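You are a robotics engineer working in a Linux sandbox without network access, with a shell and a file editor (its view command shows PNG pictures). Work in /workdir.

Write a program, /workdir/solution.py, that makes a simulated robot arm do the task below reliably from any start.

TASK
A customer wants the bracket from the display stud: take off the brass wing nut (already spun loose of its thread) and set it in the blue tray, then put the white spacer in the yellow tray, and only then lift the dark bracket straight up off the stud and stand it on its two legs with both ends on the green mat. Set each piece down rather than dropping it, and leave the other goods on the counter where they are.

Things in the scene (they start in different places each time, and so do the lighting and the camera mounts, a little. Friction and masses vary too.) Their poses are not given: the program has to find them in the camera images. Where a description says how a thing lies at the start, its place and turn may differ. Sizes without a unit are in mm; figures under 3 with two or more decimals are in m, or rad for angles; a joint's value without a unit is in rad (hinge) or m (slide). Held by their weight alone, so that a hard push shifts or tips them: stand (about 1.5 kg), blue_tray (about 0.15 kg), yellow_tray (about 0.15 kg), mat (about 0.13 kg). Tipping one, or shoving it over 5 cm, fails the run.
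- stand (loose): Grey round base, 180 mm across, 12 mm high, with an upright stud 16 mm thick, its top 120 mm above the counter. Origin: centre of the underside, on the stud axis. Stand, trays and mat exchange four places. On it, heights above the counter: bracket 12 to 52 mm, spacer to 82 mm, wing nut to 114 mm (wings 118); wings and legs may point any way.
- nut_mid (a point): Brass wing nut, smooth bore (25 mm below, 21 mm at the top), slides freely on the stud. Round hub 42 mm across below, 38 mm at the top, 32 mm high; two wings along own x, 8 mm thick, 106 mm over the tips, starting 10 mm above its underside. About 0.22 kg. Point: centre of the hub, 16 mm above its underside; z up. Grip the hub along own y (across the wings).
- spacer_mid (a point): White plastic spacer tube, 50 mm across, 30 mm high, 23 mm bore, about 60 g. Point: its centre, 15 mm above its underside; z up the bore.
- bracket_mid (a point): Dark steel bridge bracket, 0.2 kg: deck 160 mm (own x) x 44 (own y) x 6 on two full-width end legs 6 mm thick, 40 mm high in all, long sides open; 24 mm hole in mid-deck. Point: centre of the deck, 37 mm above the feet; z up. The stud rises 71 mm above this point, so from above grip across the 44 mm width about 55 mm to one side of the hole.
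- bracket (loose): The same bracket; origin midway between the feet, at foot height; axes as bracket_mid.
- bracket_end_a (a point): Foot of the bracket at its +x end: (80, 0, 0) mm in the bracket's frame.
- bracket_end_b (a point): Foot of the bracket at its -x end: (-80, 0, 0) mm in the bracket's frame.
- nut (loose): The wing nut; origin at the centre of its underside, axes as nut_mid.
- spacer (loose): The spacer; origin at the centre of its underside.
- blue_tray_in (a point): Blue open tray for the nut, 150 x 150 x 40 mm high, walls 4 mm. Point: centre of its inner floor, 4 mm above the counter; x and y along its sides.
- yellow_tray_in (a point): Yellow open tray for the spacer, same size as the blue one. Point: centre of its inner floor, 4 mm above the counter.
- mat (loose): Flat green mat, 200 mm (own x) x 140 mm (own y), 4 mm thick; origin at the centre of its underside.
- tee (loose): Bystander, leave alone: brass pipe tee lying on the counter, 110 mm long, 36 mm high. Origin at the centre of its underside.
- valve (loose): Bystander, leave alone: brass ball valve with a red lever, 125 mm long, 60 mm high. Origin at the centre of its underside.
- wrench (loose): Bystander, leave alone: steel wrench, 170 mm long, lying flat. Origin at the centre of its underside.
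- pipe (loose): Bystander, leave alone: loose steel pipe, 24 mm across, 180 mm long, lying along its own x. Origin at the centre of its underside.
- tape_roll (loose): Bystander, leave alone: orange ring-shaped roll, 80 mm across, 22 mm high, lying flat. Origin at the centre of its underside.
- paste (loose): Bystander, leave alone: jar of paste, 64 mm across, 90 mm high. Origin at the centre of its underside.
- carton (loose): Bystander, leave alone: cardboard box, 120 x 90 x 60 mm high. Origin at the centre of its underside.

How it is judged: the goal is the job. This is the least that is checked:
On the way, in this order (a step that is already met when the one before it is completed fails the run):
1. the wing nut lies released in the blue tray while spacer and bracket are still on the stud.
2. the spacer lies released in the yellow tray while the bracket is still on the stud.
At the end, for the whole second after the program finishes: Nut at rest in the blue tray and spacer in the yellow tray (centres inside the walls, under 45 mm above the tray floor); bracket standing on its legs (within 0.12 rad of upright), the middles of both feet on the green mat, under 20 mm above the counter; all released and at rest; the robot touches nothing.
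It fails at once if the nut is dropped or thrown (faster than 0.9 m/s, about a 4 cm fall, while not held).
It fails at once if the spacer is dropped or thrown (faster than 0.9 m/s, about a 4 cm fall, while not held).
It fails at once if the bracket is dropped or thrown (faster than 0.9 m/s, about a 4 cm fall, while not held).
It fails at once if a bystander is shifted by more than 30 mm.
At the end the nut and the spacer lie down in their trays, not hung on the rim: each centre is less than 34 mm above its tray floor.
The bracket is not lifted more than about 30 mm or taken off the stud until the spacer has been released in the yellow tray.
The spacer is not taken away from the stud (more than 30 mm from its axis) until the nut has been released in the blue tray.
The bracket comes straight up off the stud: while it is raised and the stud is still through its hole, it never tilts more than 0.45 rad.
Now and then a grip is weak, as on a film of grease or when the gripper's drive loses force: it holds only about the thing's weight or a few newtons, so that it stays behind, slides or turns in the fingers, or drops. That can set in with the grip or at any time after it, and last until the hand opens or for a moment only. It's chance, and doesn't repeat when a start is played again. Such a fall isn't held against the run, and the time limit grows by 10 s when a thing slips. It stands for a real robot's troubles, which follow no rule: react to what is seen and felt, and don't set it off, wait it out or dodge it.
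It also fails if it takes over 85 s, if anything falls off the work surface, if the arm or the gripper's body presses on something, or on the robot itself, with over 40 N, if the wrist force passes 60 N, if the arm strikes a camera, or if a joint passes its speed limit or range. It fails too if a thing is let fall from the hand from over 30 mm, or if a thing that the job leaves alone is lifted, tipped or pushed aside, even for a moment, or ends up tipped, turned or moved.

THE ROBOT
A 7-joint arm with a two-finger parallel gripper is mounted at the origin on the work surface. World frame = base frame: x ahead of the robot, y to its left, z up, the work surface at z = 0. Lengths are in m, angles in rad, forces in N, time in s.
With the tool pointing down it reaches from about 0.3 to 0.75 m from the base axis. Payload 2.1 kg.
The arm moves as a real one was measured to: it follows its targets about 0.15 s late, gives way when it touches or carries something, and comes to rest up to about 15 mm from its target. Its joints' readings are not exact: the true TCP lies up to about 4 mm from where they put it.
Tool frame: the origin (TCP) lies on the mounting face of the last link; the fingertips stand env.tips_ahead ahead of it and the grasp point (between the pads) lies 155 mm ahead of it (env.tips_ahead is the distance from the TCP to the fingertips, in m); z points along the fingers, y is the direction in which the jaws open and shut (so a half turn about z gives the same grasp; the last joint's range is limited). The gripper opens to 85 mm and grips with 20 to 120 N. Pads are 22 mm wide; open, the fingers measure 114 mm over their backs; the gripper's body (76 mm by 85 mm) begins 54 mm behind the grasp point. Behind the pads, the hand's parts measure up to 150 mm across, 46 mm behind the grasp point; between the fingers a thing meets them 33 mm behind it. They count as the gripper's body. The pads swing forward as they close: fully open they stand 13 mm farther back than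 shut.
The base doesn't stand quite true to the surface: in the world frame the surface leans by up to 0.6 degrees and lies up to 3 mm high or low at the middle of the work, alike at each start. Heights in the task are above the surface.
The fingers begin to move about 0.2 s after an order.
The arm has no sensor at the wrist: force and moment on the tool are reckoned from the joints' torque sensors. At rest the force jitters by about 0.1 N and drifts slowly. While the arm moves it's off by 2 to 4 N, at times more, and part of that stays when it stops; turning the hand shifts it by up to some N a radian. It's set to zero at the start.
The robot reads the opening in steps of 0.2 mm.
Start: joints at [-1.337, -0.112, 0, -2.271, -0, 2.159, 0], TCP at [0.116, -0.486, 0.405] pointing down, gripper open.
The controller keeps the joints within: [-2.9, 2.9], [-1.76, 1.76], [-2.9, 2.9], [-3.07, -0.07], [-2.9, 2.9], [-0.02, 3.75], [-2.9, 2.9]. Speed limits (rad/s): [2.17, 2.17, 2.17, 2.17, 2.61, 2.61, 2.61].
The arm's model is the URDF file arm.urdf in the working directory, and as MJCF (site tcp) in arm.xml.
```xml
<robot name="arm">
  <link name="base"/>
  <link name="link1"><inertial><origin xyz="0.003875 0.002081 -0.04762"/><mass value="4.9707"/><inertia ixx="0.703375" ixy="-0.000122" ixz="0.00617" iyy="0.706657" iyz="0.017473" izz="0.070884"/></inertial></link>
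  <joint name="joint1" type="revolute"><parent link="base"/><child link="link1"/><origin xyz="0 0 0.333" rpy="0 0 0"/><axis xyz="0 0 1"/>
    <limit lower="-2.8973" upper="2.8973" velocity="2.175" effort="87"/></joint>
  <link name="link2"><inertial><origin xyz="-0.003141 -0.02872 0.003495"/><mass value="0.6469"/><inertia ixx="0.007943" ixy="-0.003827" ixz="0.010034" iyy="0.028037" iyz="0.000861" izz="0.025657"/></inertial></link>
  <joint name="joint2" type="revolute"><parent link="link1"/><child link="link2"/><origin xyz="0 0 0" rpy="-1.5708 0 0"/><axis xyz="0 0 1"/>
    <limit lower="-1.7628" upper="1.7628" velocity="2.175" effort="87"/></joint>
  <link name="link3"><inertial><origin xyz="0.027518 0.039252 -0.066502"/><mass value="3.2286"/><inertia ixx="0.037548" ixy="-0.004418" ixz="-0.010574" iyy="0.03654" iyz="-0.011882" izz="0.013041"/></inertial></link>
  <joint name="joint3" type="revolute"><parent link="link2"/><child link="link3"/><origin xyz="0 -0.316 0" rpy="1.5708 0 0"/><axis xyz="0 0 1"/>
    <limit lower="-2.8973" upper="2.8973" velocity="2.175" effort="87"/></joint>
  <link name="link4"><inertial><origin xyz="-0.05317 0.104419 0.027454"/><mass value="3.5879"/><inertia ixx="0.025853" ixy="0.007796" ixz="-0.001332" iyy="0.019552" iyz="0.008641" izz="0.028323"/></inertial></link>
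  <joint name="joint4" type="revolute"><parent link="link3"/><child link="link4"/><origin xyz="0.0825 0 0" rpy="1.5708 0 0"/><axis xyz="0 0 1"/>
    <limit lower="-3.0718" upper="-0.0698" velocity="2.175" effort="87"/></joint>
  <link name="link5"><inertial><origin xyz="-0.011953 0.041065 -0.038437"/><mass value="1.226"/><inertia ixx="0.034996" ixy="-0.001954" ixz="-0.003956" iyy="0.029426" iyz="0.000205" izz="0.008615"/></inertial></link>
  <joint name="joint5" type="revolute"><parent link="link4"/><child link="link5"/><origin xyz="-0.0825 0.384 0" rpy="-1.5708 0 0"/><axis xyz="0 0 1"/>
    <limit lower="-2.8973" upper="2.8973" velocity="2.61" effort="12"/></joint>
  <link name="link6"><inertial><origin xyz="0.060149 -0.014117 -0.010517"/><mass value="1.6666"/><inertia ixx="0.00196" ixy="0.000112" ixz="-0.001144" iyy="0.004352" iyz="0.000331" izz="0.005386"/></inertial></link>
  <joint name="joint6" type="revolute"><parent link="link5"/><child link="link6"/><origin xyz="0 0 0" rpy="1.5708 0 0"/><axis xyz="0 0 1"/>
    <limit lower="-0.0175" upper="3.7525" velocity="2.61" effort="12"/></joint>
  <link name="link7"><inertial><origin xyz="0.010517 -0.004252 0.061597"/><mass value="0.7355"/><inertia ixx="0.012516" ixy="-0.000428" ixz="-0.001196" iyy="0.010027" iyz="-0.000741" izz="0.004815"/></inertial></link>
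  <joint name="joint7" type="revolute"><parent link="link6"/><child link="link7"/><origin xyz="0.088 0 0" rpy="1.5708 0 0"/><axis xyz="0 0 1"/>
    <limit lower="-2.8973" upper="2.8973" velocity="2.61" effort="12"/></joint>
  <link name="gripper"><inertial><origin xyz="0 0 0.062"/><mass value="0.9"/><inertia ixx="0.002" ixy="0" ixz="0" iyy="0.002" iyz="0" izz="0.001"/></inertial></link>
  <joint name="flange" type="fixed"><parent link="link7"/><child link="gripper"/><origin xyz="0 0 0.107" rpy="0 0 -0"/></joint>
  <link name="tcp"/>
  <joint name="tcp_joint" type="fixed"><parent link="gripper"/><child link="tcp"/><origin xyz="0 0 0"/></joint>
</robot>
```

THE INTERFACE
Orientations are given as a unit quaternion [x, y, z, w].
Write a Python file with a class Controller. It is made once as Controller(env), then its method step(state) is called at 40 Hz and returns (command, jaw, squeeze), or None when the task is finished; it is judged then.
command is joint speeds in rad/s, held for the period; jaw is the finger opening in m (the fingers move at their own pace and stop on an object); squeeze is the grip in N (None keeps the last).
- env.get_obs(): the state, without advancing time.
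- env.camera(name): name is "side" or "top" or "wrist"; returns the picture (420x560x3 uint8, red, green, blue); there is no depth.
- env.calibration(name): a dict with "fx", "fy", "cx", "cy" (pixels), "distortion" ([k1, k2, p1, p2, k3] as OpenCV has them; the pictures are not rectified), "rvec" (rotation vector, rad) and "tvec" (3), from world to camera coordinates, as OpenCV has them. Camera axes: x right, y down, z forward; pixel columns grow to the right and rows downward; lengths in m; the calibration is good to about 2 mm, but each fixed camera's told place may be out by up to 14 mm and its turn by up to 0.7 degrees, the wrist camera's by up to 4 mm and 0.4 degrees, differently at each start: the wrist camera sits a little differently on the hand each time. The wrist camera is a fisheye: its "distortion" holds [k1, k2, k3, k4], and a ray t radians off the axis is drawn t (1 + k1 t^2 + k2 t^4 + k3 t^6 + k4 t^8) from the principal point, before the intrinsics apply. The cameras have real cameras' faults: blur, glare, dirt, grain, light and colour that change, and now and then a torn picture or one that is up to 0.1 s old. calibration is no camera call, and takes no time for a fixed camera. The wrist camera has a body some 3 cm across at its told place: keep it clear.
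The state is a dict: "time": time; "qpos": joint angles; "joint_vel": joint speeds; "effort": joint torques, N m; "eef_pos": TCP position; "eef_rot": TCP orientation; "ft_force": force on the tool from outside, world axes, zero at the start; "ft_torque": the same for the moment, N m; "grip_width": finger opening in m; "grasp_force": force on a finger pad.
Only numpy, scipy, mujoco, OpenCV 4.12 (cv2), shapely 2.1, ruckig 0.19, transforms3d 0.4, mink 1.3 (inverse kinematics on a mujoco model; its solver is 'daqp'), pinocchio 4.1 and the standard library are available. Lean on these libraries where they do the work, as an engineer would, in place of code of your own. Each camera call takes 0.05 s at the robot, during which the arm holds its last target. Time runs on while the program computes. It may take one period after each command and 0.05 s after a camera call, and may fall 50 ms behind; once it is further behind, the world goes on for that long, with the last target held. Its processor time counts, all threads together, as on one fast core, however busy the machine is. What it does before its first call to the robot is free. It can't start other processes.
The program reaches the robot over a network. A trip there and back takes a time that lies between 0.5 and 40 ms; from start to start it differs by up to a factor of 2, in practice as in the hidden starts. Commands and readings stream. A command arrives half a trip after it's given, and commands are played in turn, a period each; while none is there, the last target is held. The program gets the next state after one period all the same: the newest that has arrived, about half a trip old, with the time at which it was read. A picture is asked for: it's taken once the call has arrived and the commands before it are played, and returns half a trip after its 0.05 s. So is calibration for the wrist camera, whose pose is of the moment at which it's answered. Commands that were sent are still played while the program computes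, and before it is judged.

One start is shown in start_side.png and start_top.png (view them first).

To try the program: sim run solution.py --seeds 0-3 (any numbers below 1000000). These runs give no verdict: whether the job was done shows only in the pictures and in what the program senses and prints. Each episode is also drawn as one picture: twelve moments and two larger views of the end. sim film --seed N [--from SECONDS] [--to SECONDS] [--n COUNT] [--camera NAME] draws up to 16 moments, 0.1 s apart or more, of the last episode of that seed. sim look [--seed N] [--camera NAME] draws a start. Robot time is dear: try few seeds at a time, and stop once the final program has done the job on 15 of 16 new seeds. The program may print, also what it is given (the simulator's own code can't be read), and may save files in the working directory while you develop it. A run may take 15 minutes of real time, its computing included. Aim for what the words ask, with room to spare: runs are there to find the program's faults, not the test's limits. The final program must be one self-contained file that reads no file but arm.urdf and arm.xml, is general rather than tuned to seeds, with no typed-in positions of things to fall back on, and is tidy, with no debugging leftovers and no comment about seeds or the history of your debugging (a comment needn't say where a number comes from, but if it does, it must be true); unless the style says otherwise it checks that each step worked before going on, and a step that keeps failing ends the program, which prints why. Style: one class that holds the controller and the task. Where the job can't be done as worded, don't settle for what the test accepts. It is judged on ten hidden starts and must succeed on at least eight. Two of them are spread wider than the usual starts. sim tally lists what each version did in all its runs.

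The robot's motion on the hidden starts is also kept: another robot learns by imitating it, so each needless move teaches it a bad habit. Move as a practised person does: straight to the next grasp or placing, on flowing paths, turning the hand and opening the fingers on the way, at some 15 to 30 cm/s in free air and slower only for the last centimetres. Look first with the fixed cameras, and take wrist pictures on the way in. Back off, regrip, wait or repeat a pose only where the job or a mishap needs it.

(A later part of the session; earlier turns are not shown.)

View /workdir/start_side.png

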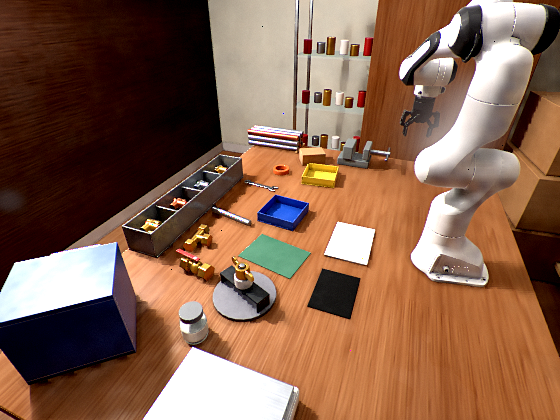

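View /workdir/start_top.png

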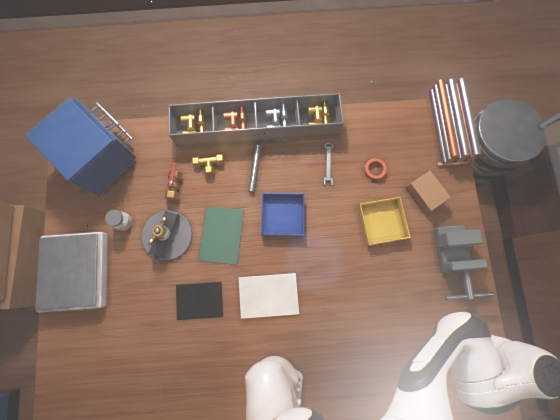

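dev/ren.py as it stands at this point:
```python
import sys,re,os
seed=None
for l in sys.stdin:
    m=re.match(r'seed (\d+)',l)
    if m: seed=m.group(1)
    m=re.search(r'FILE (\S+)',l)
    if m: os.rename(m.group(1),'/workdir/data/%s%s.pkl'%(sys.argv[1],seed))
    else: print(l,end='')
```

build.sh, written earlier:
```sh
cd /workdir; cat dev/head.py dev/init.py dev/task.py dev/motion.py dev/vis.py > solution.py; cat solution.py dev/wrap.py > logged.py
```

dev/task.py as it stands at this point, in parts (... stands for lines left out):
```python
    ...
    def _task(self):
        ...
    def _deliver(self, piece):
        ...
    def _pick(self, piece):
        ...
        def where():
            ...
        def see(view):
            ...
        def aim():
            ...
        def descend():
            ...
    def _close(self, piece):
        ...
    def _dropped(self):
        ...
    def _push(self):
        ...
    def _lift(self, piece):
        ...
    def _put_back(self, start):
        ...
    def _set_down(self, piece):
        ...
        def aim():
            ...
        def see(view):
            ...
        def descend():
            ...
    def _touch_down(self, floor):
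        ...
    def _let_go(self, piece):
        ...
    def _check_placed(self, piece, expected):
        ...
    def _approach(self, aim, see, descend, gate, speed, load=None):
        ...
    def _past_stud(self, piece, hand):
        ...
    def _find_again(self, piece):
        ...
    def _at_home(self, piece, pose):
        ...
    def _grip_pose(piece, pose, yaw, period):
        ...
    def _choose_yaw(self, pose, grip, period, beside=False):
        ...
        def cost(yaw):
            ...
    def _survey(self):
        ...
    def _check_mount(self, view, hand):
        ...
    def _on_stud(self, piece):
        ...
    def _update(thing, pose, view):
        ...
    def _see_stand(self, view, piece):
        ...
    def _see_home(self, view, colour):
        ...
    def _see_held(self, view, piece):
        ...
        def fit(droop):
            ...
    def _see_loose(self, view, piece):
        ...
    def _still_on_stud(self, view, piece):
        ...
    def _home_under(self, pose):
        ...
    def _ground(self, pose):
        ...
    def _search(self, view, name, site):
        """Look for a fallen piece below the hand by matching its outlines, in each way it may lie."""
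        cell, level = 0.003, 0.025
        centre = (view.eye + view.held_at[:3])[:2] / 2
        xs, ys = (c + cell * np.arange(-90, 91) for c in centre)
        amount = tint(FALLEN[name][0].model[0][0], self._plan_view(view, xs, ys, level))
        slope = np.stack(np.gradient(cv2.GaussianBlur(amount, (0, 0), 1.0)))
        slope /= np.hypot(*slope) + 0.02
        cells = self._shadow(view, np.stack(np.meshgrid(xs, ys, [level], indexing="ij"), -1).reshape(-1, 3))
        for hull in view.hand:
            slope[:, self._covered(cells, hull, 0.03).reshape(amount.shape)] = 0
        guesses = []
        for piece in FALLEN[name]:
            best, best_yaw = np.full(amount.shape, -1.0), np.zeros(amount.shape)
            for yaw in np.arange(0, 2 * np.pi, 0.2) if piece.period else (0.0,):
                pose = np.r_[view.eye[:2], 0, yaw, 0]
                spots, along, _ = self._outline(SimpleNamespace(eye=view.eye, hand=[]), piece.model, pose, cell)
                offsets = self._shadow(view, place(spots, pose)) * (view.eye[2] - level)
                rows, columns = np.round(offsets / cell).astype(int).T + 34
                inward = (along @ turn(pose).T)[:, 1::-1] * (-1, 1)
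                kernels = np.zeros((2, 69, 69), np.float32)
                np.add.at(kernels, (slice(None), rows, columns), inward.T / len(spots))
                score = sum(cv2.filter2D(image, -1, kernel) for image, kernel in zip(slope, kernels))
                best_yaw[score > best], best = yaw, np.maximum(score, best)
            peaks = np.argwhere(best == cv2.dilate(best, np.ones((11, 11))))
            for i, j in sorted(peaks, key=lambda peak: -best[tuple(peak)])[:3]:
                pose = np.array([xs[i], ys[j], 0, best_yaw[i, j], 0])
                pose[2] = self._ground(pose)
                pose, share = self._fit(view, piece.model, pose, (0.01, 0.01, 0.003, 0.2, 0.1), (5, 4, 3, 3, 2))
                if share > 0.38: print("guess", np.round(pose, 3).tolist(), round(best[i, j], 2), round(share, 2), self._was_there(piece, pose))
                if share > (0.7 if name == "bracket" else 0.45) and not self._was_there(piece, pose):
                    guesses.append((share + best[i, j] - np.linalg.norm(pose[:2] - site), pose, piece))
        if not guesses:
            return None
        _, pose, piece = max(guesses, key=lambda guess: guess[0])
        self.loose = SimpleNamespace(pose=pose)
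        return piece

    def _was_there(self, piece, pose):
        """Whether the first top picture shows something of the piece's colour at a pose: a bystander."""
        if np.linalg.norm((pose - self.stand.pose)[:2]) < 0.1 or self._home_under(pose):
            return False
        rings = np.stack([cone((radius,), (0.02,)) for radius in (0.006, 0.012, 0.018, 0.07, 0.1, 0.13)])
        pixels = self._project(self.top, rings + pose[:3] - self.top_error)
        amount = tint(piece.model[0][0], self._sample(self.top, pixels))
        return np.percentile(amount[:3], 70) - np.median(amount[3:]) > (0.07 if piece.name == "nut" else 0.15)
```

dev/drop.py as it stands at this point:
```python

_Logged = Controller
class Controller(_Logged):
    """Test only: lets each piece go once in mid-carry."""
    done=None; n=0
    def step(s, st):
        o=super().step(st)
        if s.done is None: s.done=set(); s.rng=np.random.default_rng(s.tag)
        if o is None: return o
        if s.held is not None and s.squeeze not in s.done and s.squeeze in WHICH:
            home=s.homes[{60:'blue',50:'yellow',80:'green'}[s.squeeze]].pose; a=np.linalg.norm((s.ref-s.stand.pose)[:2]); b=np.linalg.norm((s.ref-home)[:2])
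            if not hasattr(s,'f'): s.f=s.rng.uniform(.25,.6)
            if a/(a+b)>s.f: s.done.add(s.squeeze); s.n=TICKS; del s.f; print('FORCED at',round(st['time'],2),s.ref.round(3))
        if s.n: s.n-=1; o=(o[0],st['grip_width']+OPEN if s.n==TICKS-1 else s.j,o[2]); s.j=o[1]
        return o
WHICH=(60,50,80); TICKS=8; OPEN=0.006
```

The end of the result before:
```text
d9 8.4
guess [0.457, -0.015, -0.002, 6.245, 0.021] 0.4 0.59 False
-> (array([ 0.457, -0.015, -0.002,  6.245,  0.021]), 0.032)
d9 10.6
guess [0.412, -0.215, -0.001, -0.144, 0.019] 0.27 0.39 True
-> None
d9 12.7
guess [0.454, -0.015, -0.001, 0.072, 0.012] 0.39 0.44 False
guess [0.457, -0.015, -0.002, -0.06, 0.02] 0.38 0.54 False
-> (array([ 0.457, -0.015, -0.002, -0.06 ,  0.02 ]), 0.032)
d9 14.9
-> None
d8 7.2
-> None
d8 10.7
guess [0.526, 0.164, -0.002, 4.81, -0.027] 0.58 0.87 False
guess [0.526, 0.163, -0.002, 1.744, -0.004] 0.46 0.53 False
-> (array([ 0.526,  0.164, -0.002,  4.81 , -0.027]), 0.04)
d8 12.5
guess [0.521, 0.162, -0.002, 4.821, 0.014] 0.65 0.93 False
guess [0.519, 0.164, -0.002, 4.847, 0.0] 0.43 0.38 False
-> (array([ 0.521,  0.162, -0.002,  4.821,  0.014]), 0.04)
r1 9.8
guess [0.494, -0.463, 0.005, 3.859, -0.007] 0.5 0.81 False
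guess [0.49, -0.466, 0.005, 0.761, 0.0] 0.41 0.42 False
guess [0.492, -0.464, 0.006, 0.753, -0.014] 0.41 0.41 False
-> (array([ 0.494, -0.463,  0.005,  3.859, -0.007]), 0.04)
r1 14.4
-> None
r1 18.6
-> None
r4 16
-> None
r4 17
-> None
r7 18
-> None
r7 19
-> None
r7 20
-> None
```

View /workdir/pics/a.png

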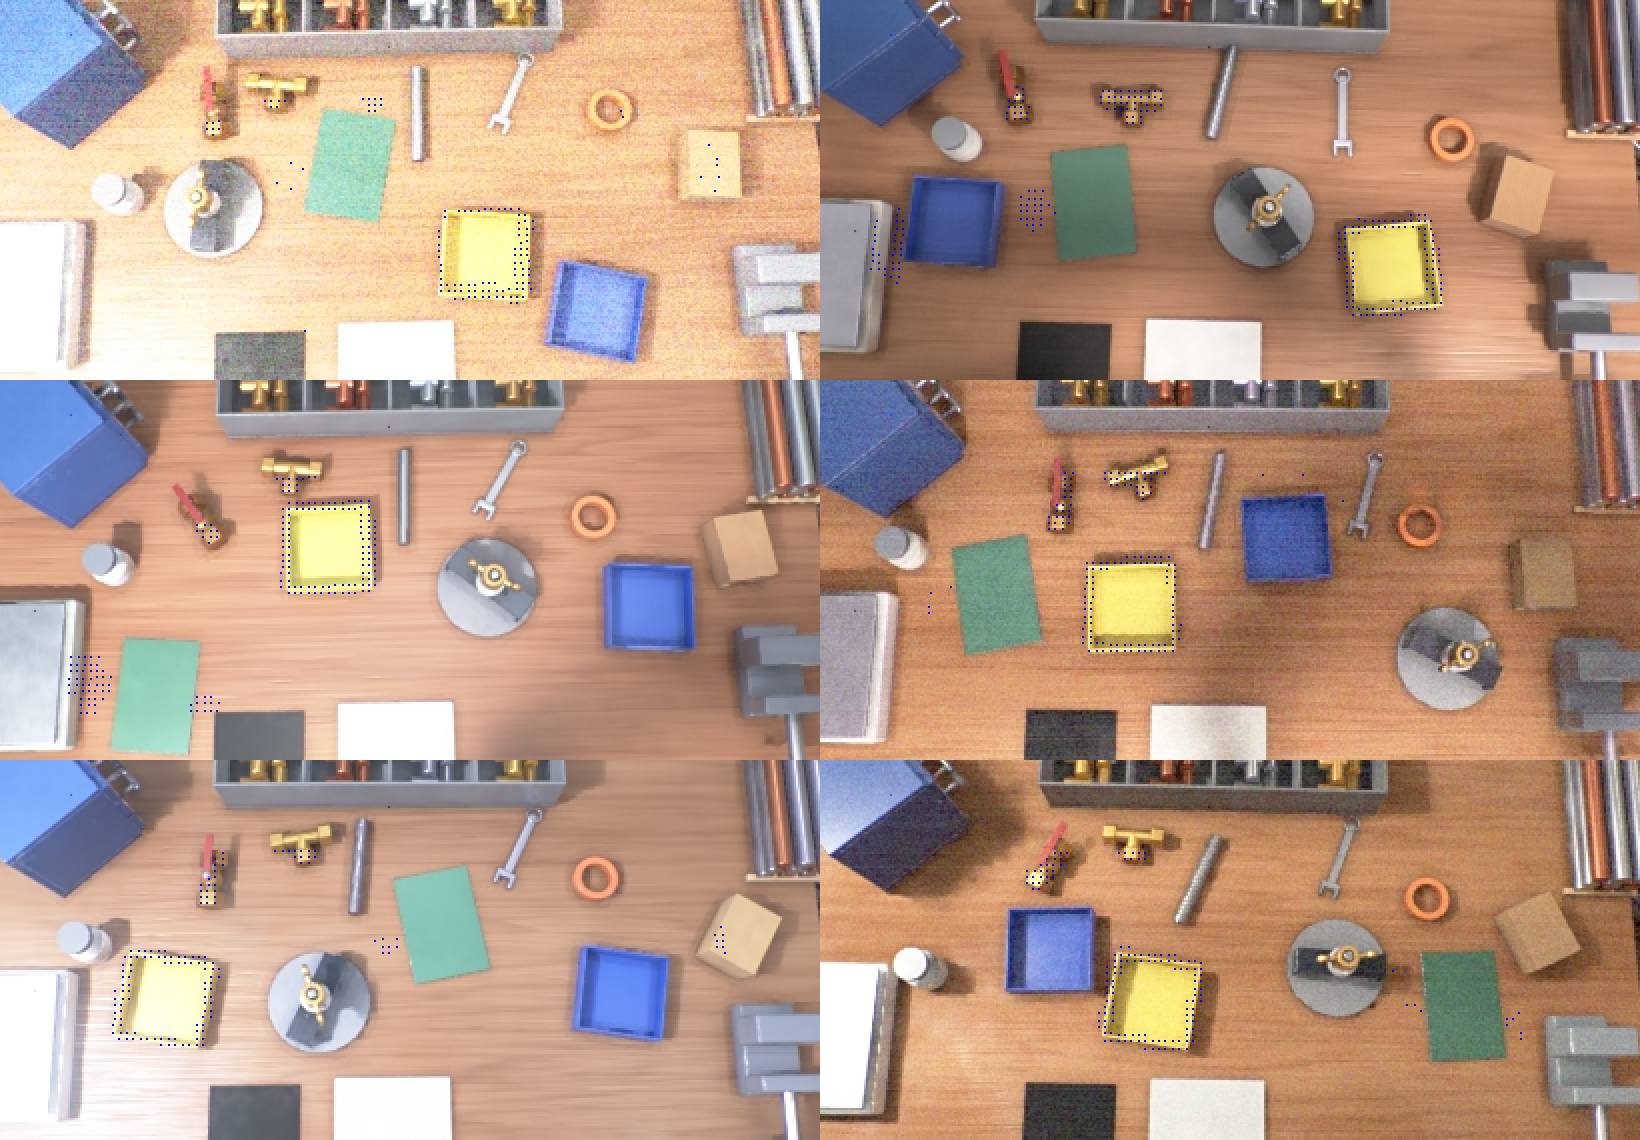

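```bash
cd /workdir; python - <<'E'
s=open('dev/task.py').read()
s=s.replace("np.median(amount[3:]) >","np.percentile(amount[3:], 70) >")
s=s.replace('''if share > (0.7 if name == "bracket" else 0.45) and not self._was_there(piece, pose):''','''if share > 0.8 or (share > (0.7 if name == "bracket" else 0.45) and not self._was_there(piece, pose)):''')
open('dev/task.py','w').write(s)
s=open('dev/drop.py').read()
s=s.replace("st['grip_width']+OPEN if","st['grip_width']+(OPEN if s.squeeze!=80 else 0.0017) if").replace("s.f=s.rng.uniform(.25,.6)","s.f=s.rng.uniform(.15,.5)").replace("TICKS=8","TICKS=6")
open('dev/drop.py','w').write(s)
E
sh dev/build.sh; cat logged.py dev/drop.py > forced.py; time sim run forced.py --seeds 9,11,12 | python dev/ren.py d
```

```text
seed 9: ran (44.8 s, 0.52 s of it while the program computed)
  peaks (forces smoothed over 0.04 s; joint_speed as a share of its limit): {'wrist_N': 10.11, 'joint_speed': 0.38}
  printed:
    FORCED at 6.33 [ 0.513  0.183  0.195 -0.365  0.   ]
    6.8 s: the nut fell from the hand.
    guess [0.461, 0.06, -0.001, 6.216, -0.001] 0.28 0.48 False
    guess [0.467, 0.058, -0.001, 5.986, -0.009] 0.31 0.43 False
    touch 0.001
    placed [ 0.347 -0.354  0.002 -1.044  0.   ] 0.6
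    FORCED at 21.73 [ 0.517  0.139  0.183 -0.418  0.   ]
    22.3 s: the spacer fell from the hand.
    guess [0.504, 0.062, -0.001, -0.018, -0.028] 0.85 1.0 False
    touch -0.0014
    placed [ 0.453 -0.166  0.003 -0.321  0.   ] 0.84
    34.3 s: the bracket was not held firmly.
    on stud 0.9597439097195137
    37.9 s: the bracket was not held firmly.
    on stud 0.9408842343272585
    held [-0.001  0.    -0.001  0.002  0.013] 0.96
    held [-0.     0.    -0.001  0.002  0.017] 1.0
    FORCED at 40.75 [ 0.639  0.232  0.2   -0.121  0.   ]
    held [-0.001  0.     0.    -0.002  0.007] 1.0
    held [-0.001  0.001  0.    -0.001 -0.003] 1.0
    held [-0.001  0.    -0.    -0.     0.011] 1.0
    held [-0.     0.    -0.     0.001  0.015] 1.0
    touch 0.0009
    placed [ 0.635  0.071  0.005 -0.168  0.   ] 0.98
    Done: nut and spacer are in their trays and the bracket stands on the mat.
seed 11: ran (40.93 s, 0.47 s of it while the program computed)
  peaks (forces smoothed over 0.04 s; joint_speed as a share of its limit): {'wrist_N': 13.01, 'joint_speed': 0.39}
  printed:
    FORCED at 4.29 [ 0.407 -0.193  0.161 -0.399  0.   ]
    4.8 s: the nut fell from the hand.
    guess [0.424, -0.117, -0.001, 2.812, 0.042] 0.52 0.84 False
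    touch 0.0031
    placed [ 0.486  0.428 -0.002  0.78   0.   ] 0.75
    FORCED at 21.16 [ 0.423 -0.151  0.149  0.115  0.   ]
    21.8 s: the spacer fell from the hand.
    guess [0.495, -0.09, -0.001, 0.004, 0.001] 0.87 0.65 False
    guess [0.497, -0.091, -0.001, 5.995, -0.033] 0.56 1.0 False
    guess [0.316, 0.175, -0.0, 6.194, 0.001] 0.37 0.65 False
    guess [0.329, 0.061, -0.001, 3.077, -0.011] 0.35 0.56 False
    touch 0.0003
    placed [0.48  0.165 0.001 0.074 0.   ] 0.67
    held [ 0.001 -0.001 -0.     0.006  0.021] 0.96
    held [ 0.001 -0.001  0.     0.005  0.014] 1.0
    FORCED at 35.52 [ 0.435 -0.464  0.2   -0.86   0.   ]
    held [ 0.001 -0.001  0.     0.007  0.007] 1.0
    held [ 0.001 -0.     0.     0.005  0.011] 1.0
    held [ 0.001 -0.     0.002 -0.     0.209] 0.9
    held [ 0.    -0.     0.001 -0.005  0.212] 0.87
    held [ 0.001 -0.     0.001 -0.005  0.205] 0.97
    touch 0.0075
    placed [ 0.519 -0.214  0.002  0.022  0.   ] 1.0
    Done: nut and spacer are in their trays and the bracket stands on the mat.
seed 12: ran (43.63 s, 0.54 s of it while the program computed)
  peaks (forces smoothed over 0.04 s; joint_speed as a share of its limit): {'wrist_N': 10.51, 'joint_speed': 0.47}
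  printed:
    FORCED at 7.02 [ 0.479  0.158  0.157 -1.479  0.   ]
    7.5 s: the nut fell from the hand.
    guess [0.416, 0.069, -0.001, 1.932, -0.006] 0.42 0.54 False
    touch 0.0026
    placed [ 0.54  -0.441  0.004 -0.787  0.   ] 0.62
    FORCED at 24.08 [ 0.461  0.095  0.139 -0.252  0.   ]
    24.6 s: the spacer fell from the hand.
    guess [0.442, 0.02, -0.0, 0.007, -0.003] 0.93 1.0 False
    guess [0.444, 0.019, -0.0, 5.784, 0.014] 0.43 0.4 False
    guess [0.327, -0.068, -0.0, 3.171, -0.004] 0.38 0.47 True
    touch -0.0001
    placed [ 0.473 -0.251  0.001 -0.587  0.   ] 0.74
    held [ 0.     0.001 -0.     0.011  0.004] 0.98
    held [ 0.     0.001 -0.     0.01   0.009] 1.0
    FORCED at 39.11 [0.542 0.306 0.193 0.642 0.   ]
    held [0.    0.001 0.    0.009 0.014] 1.0
    held [0.    0.001 0.    0.001 0.087] 1.0
    held [0.    0.    0.    0.001 0.089] 1.0
    held [0.001 0.    0.    0.003 0.095] 1.0
    held [0.001 0.    0.    0.004 0.095] 1.0
    touch 0.0065
    placed [ 0.593  0.043  0.004 -0.21   0.   ] 1.0
    Done: nut and spacer are in their trays and the bracket stands on the mat.
seed 9 drawn, picture: /workdir/pics/film_32_9.png
seed 11 drawn, picture: /workdir/pics/film_32_11.png
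seed 12 drawn, picture: /workdir/pics/film_32_12.png
3 run

real	6m13.573s
user	0m0.123s
sys	0m0.089s
```

```bash
cd /workdir; python dev/show.py d9 31 45 > /dev/null; cp pics/b.png pics/c.png; python dev/show.py d11 19 41 >/dev/null
```

View /workdir/pics/c.png

View /workdir/pics/b.png

View /workdir/pics/a.png

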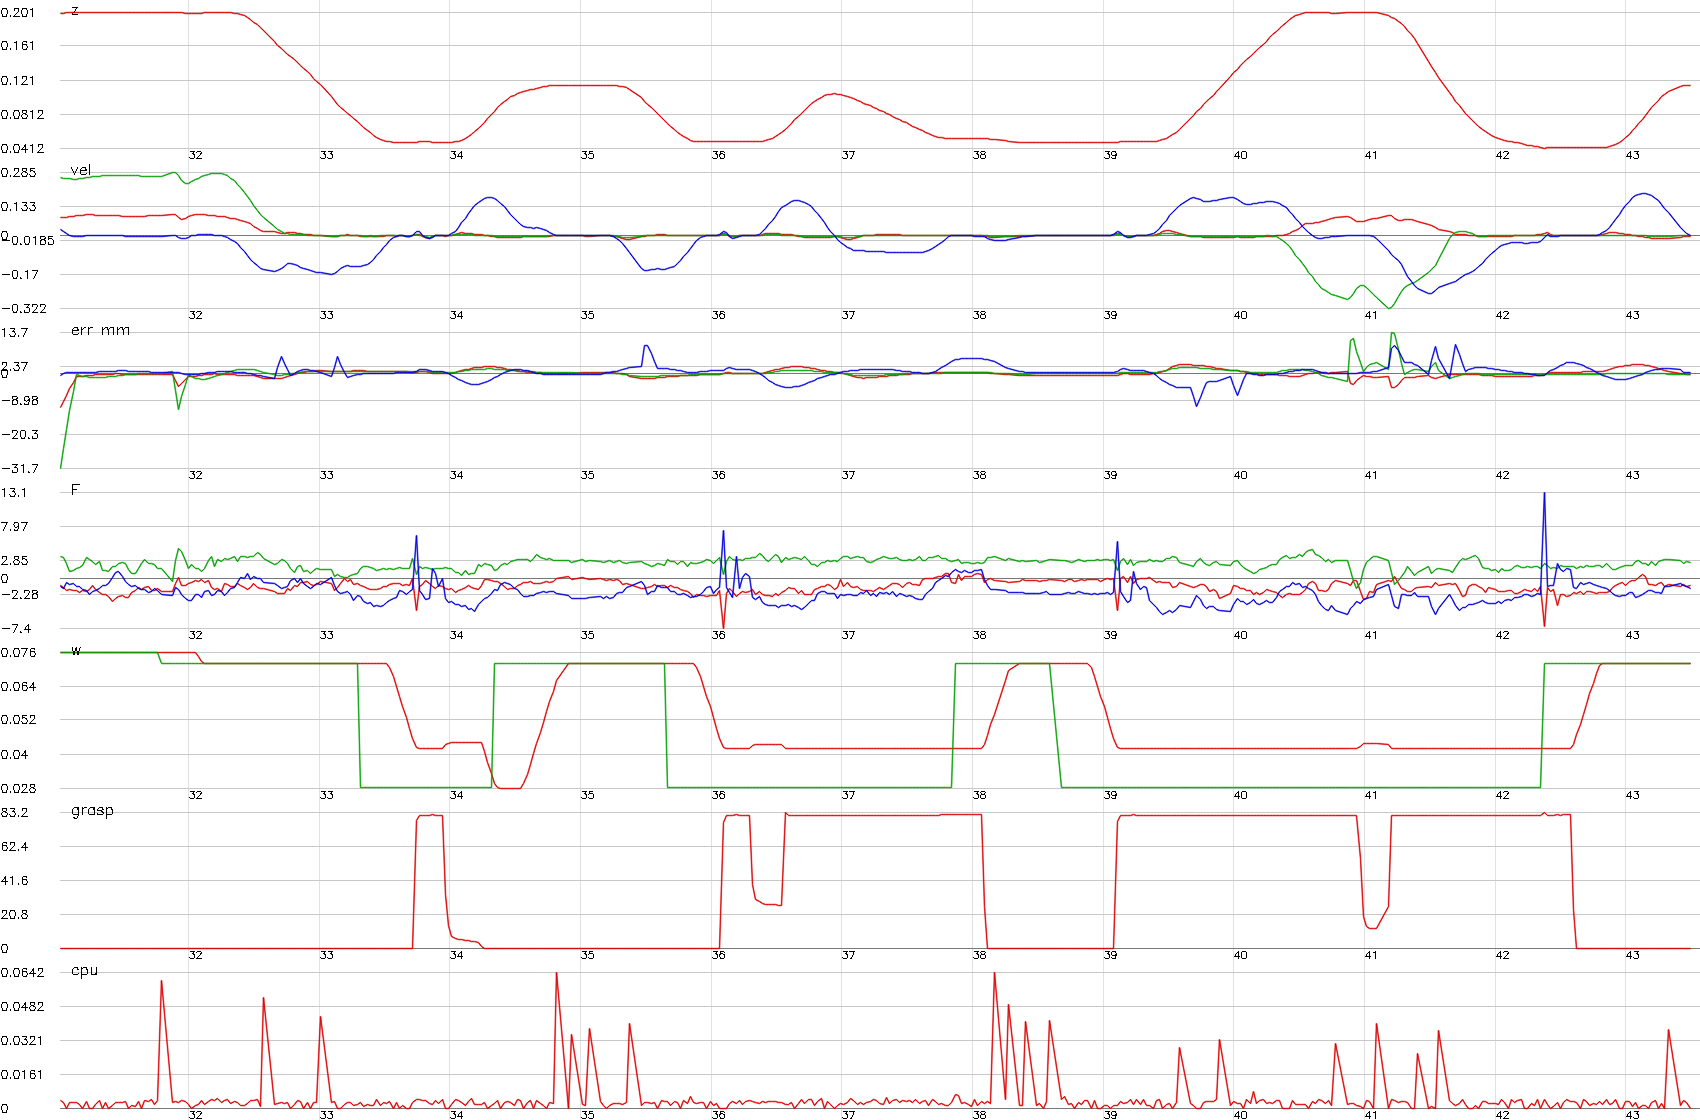

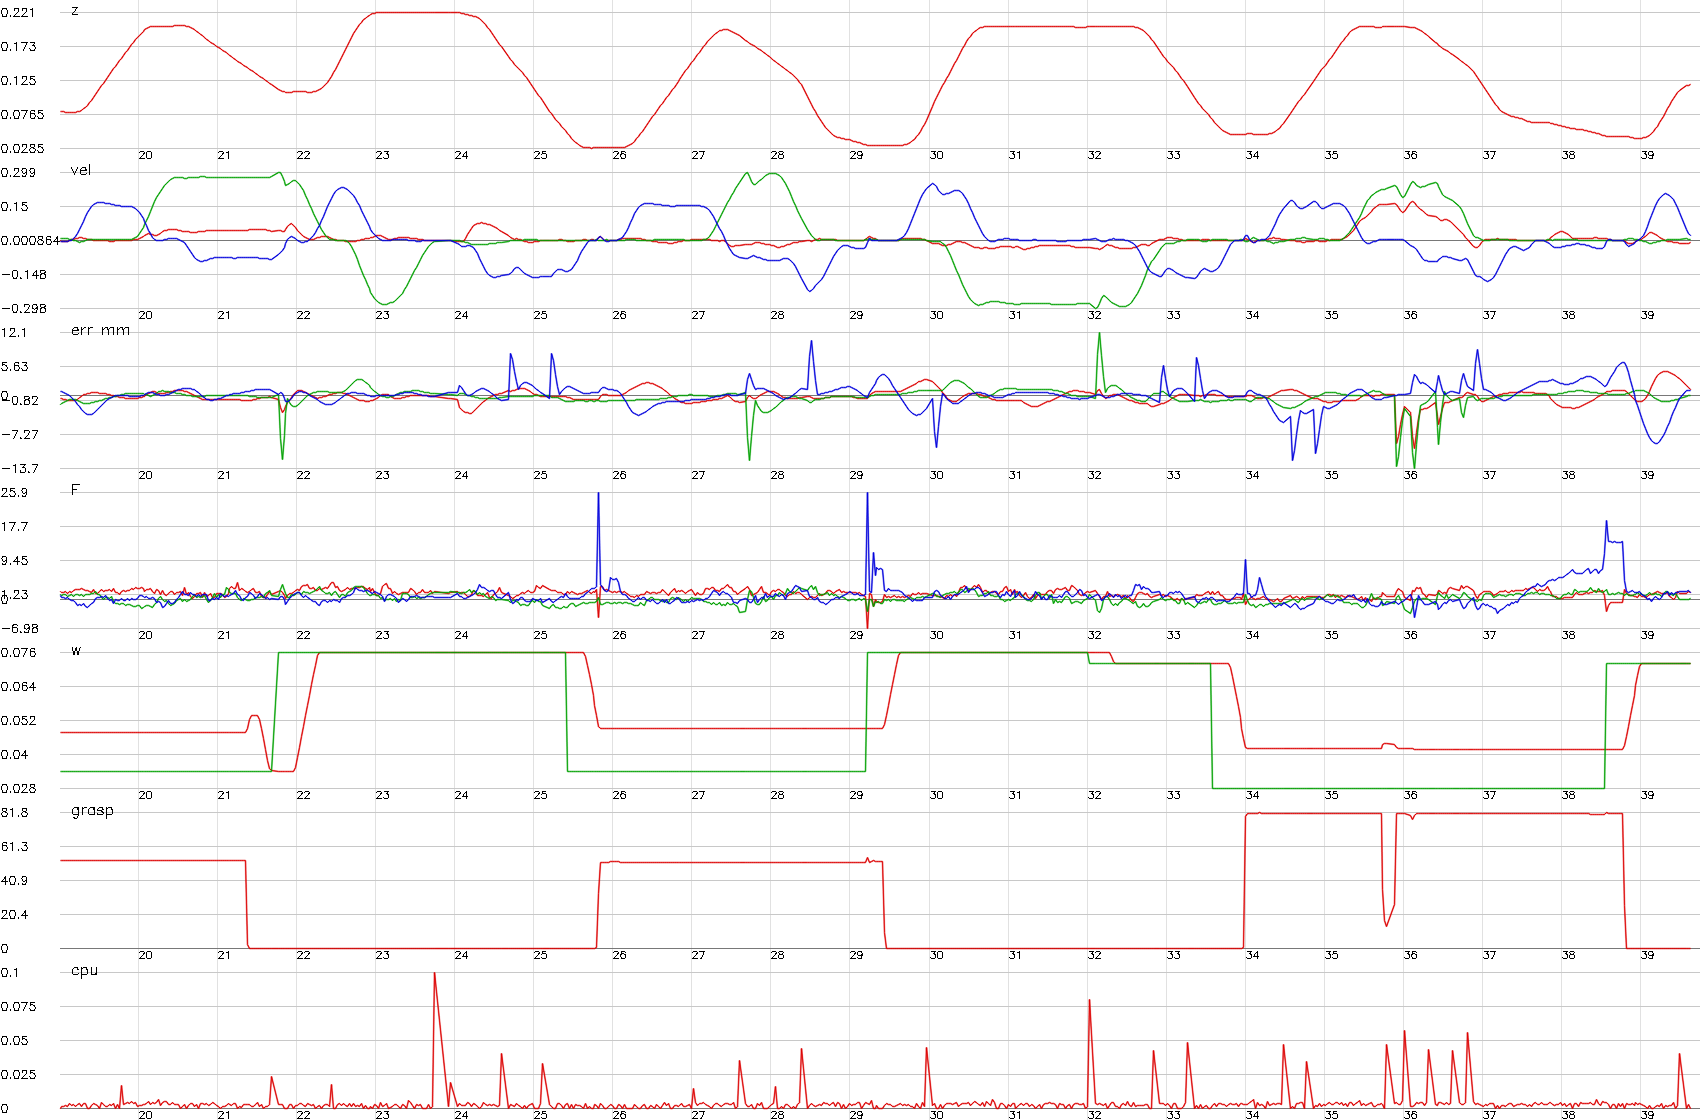

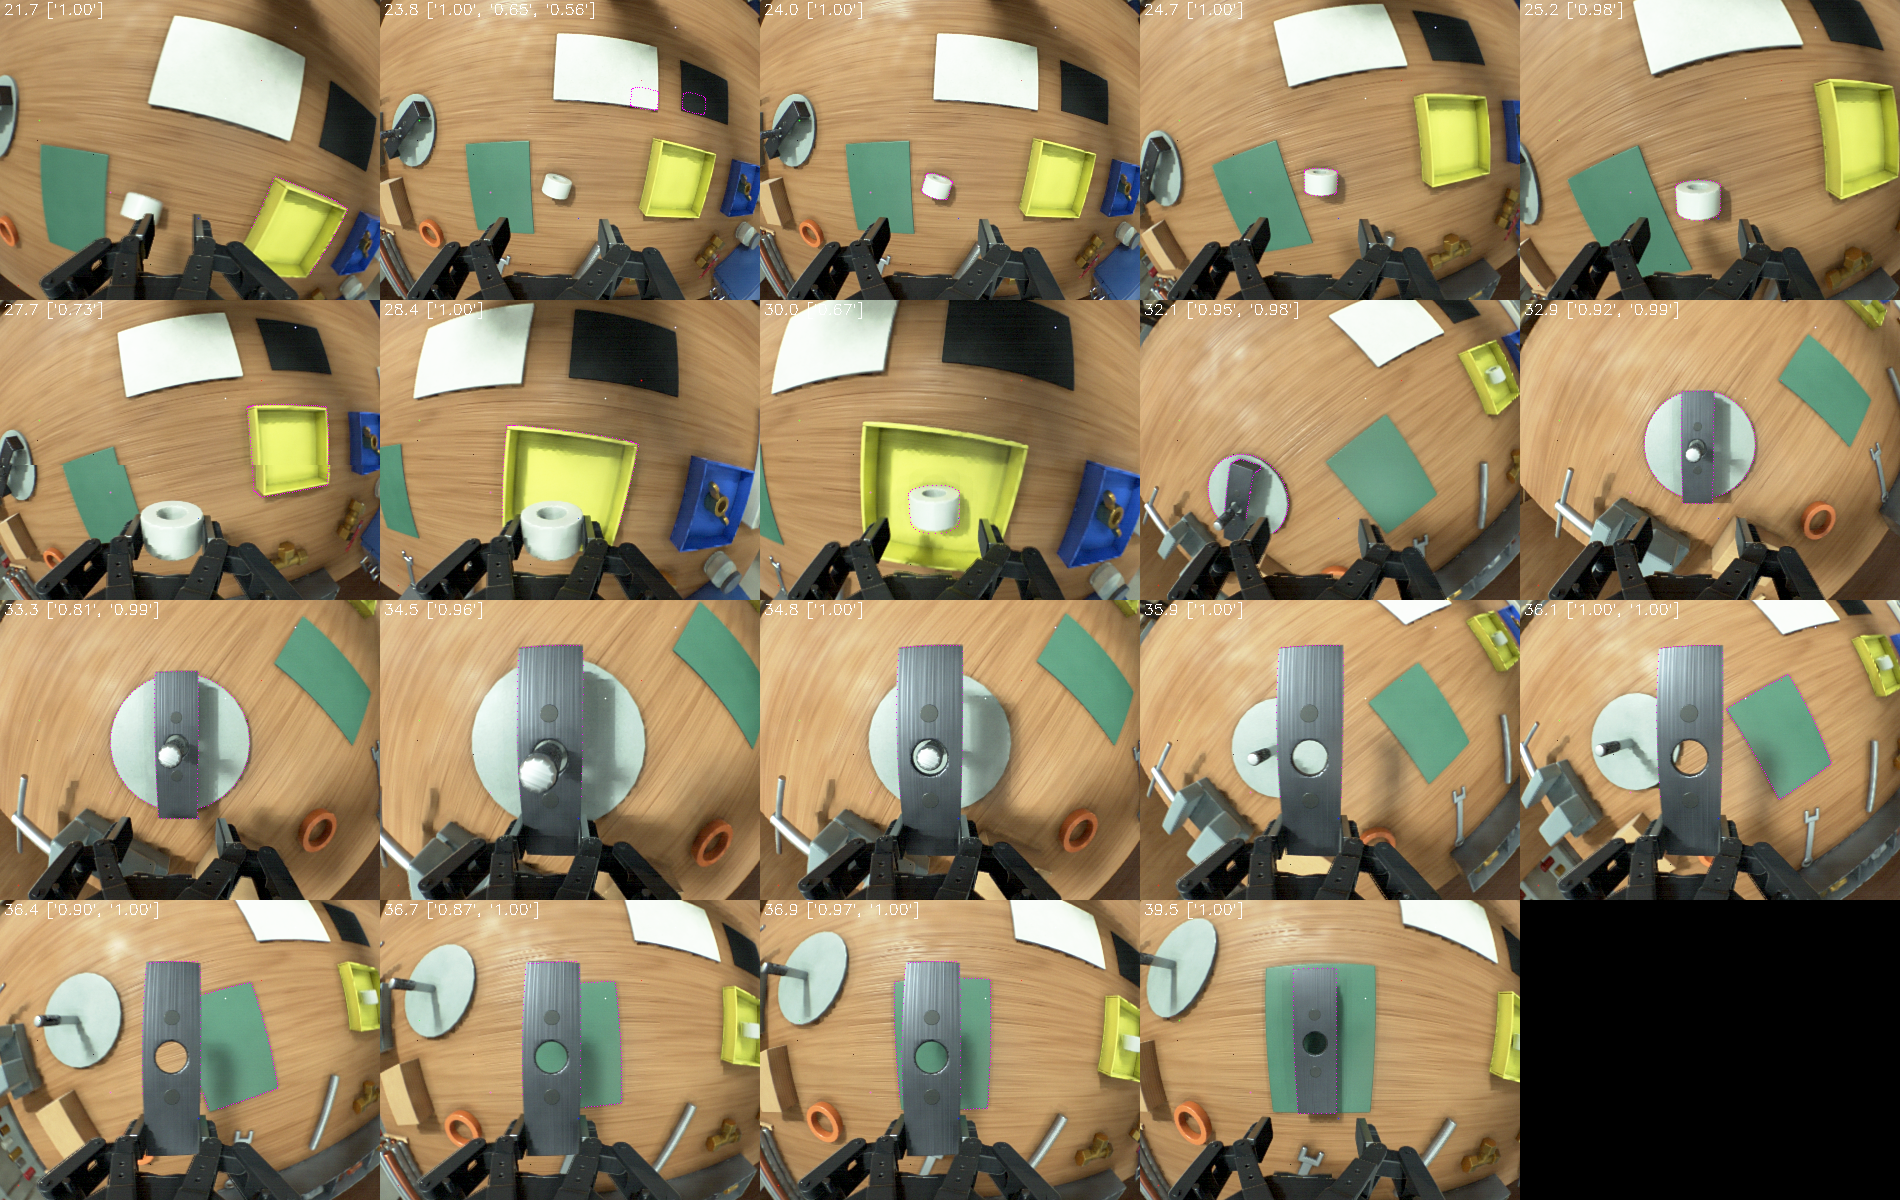

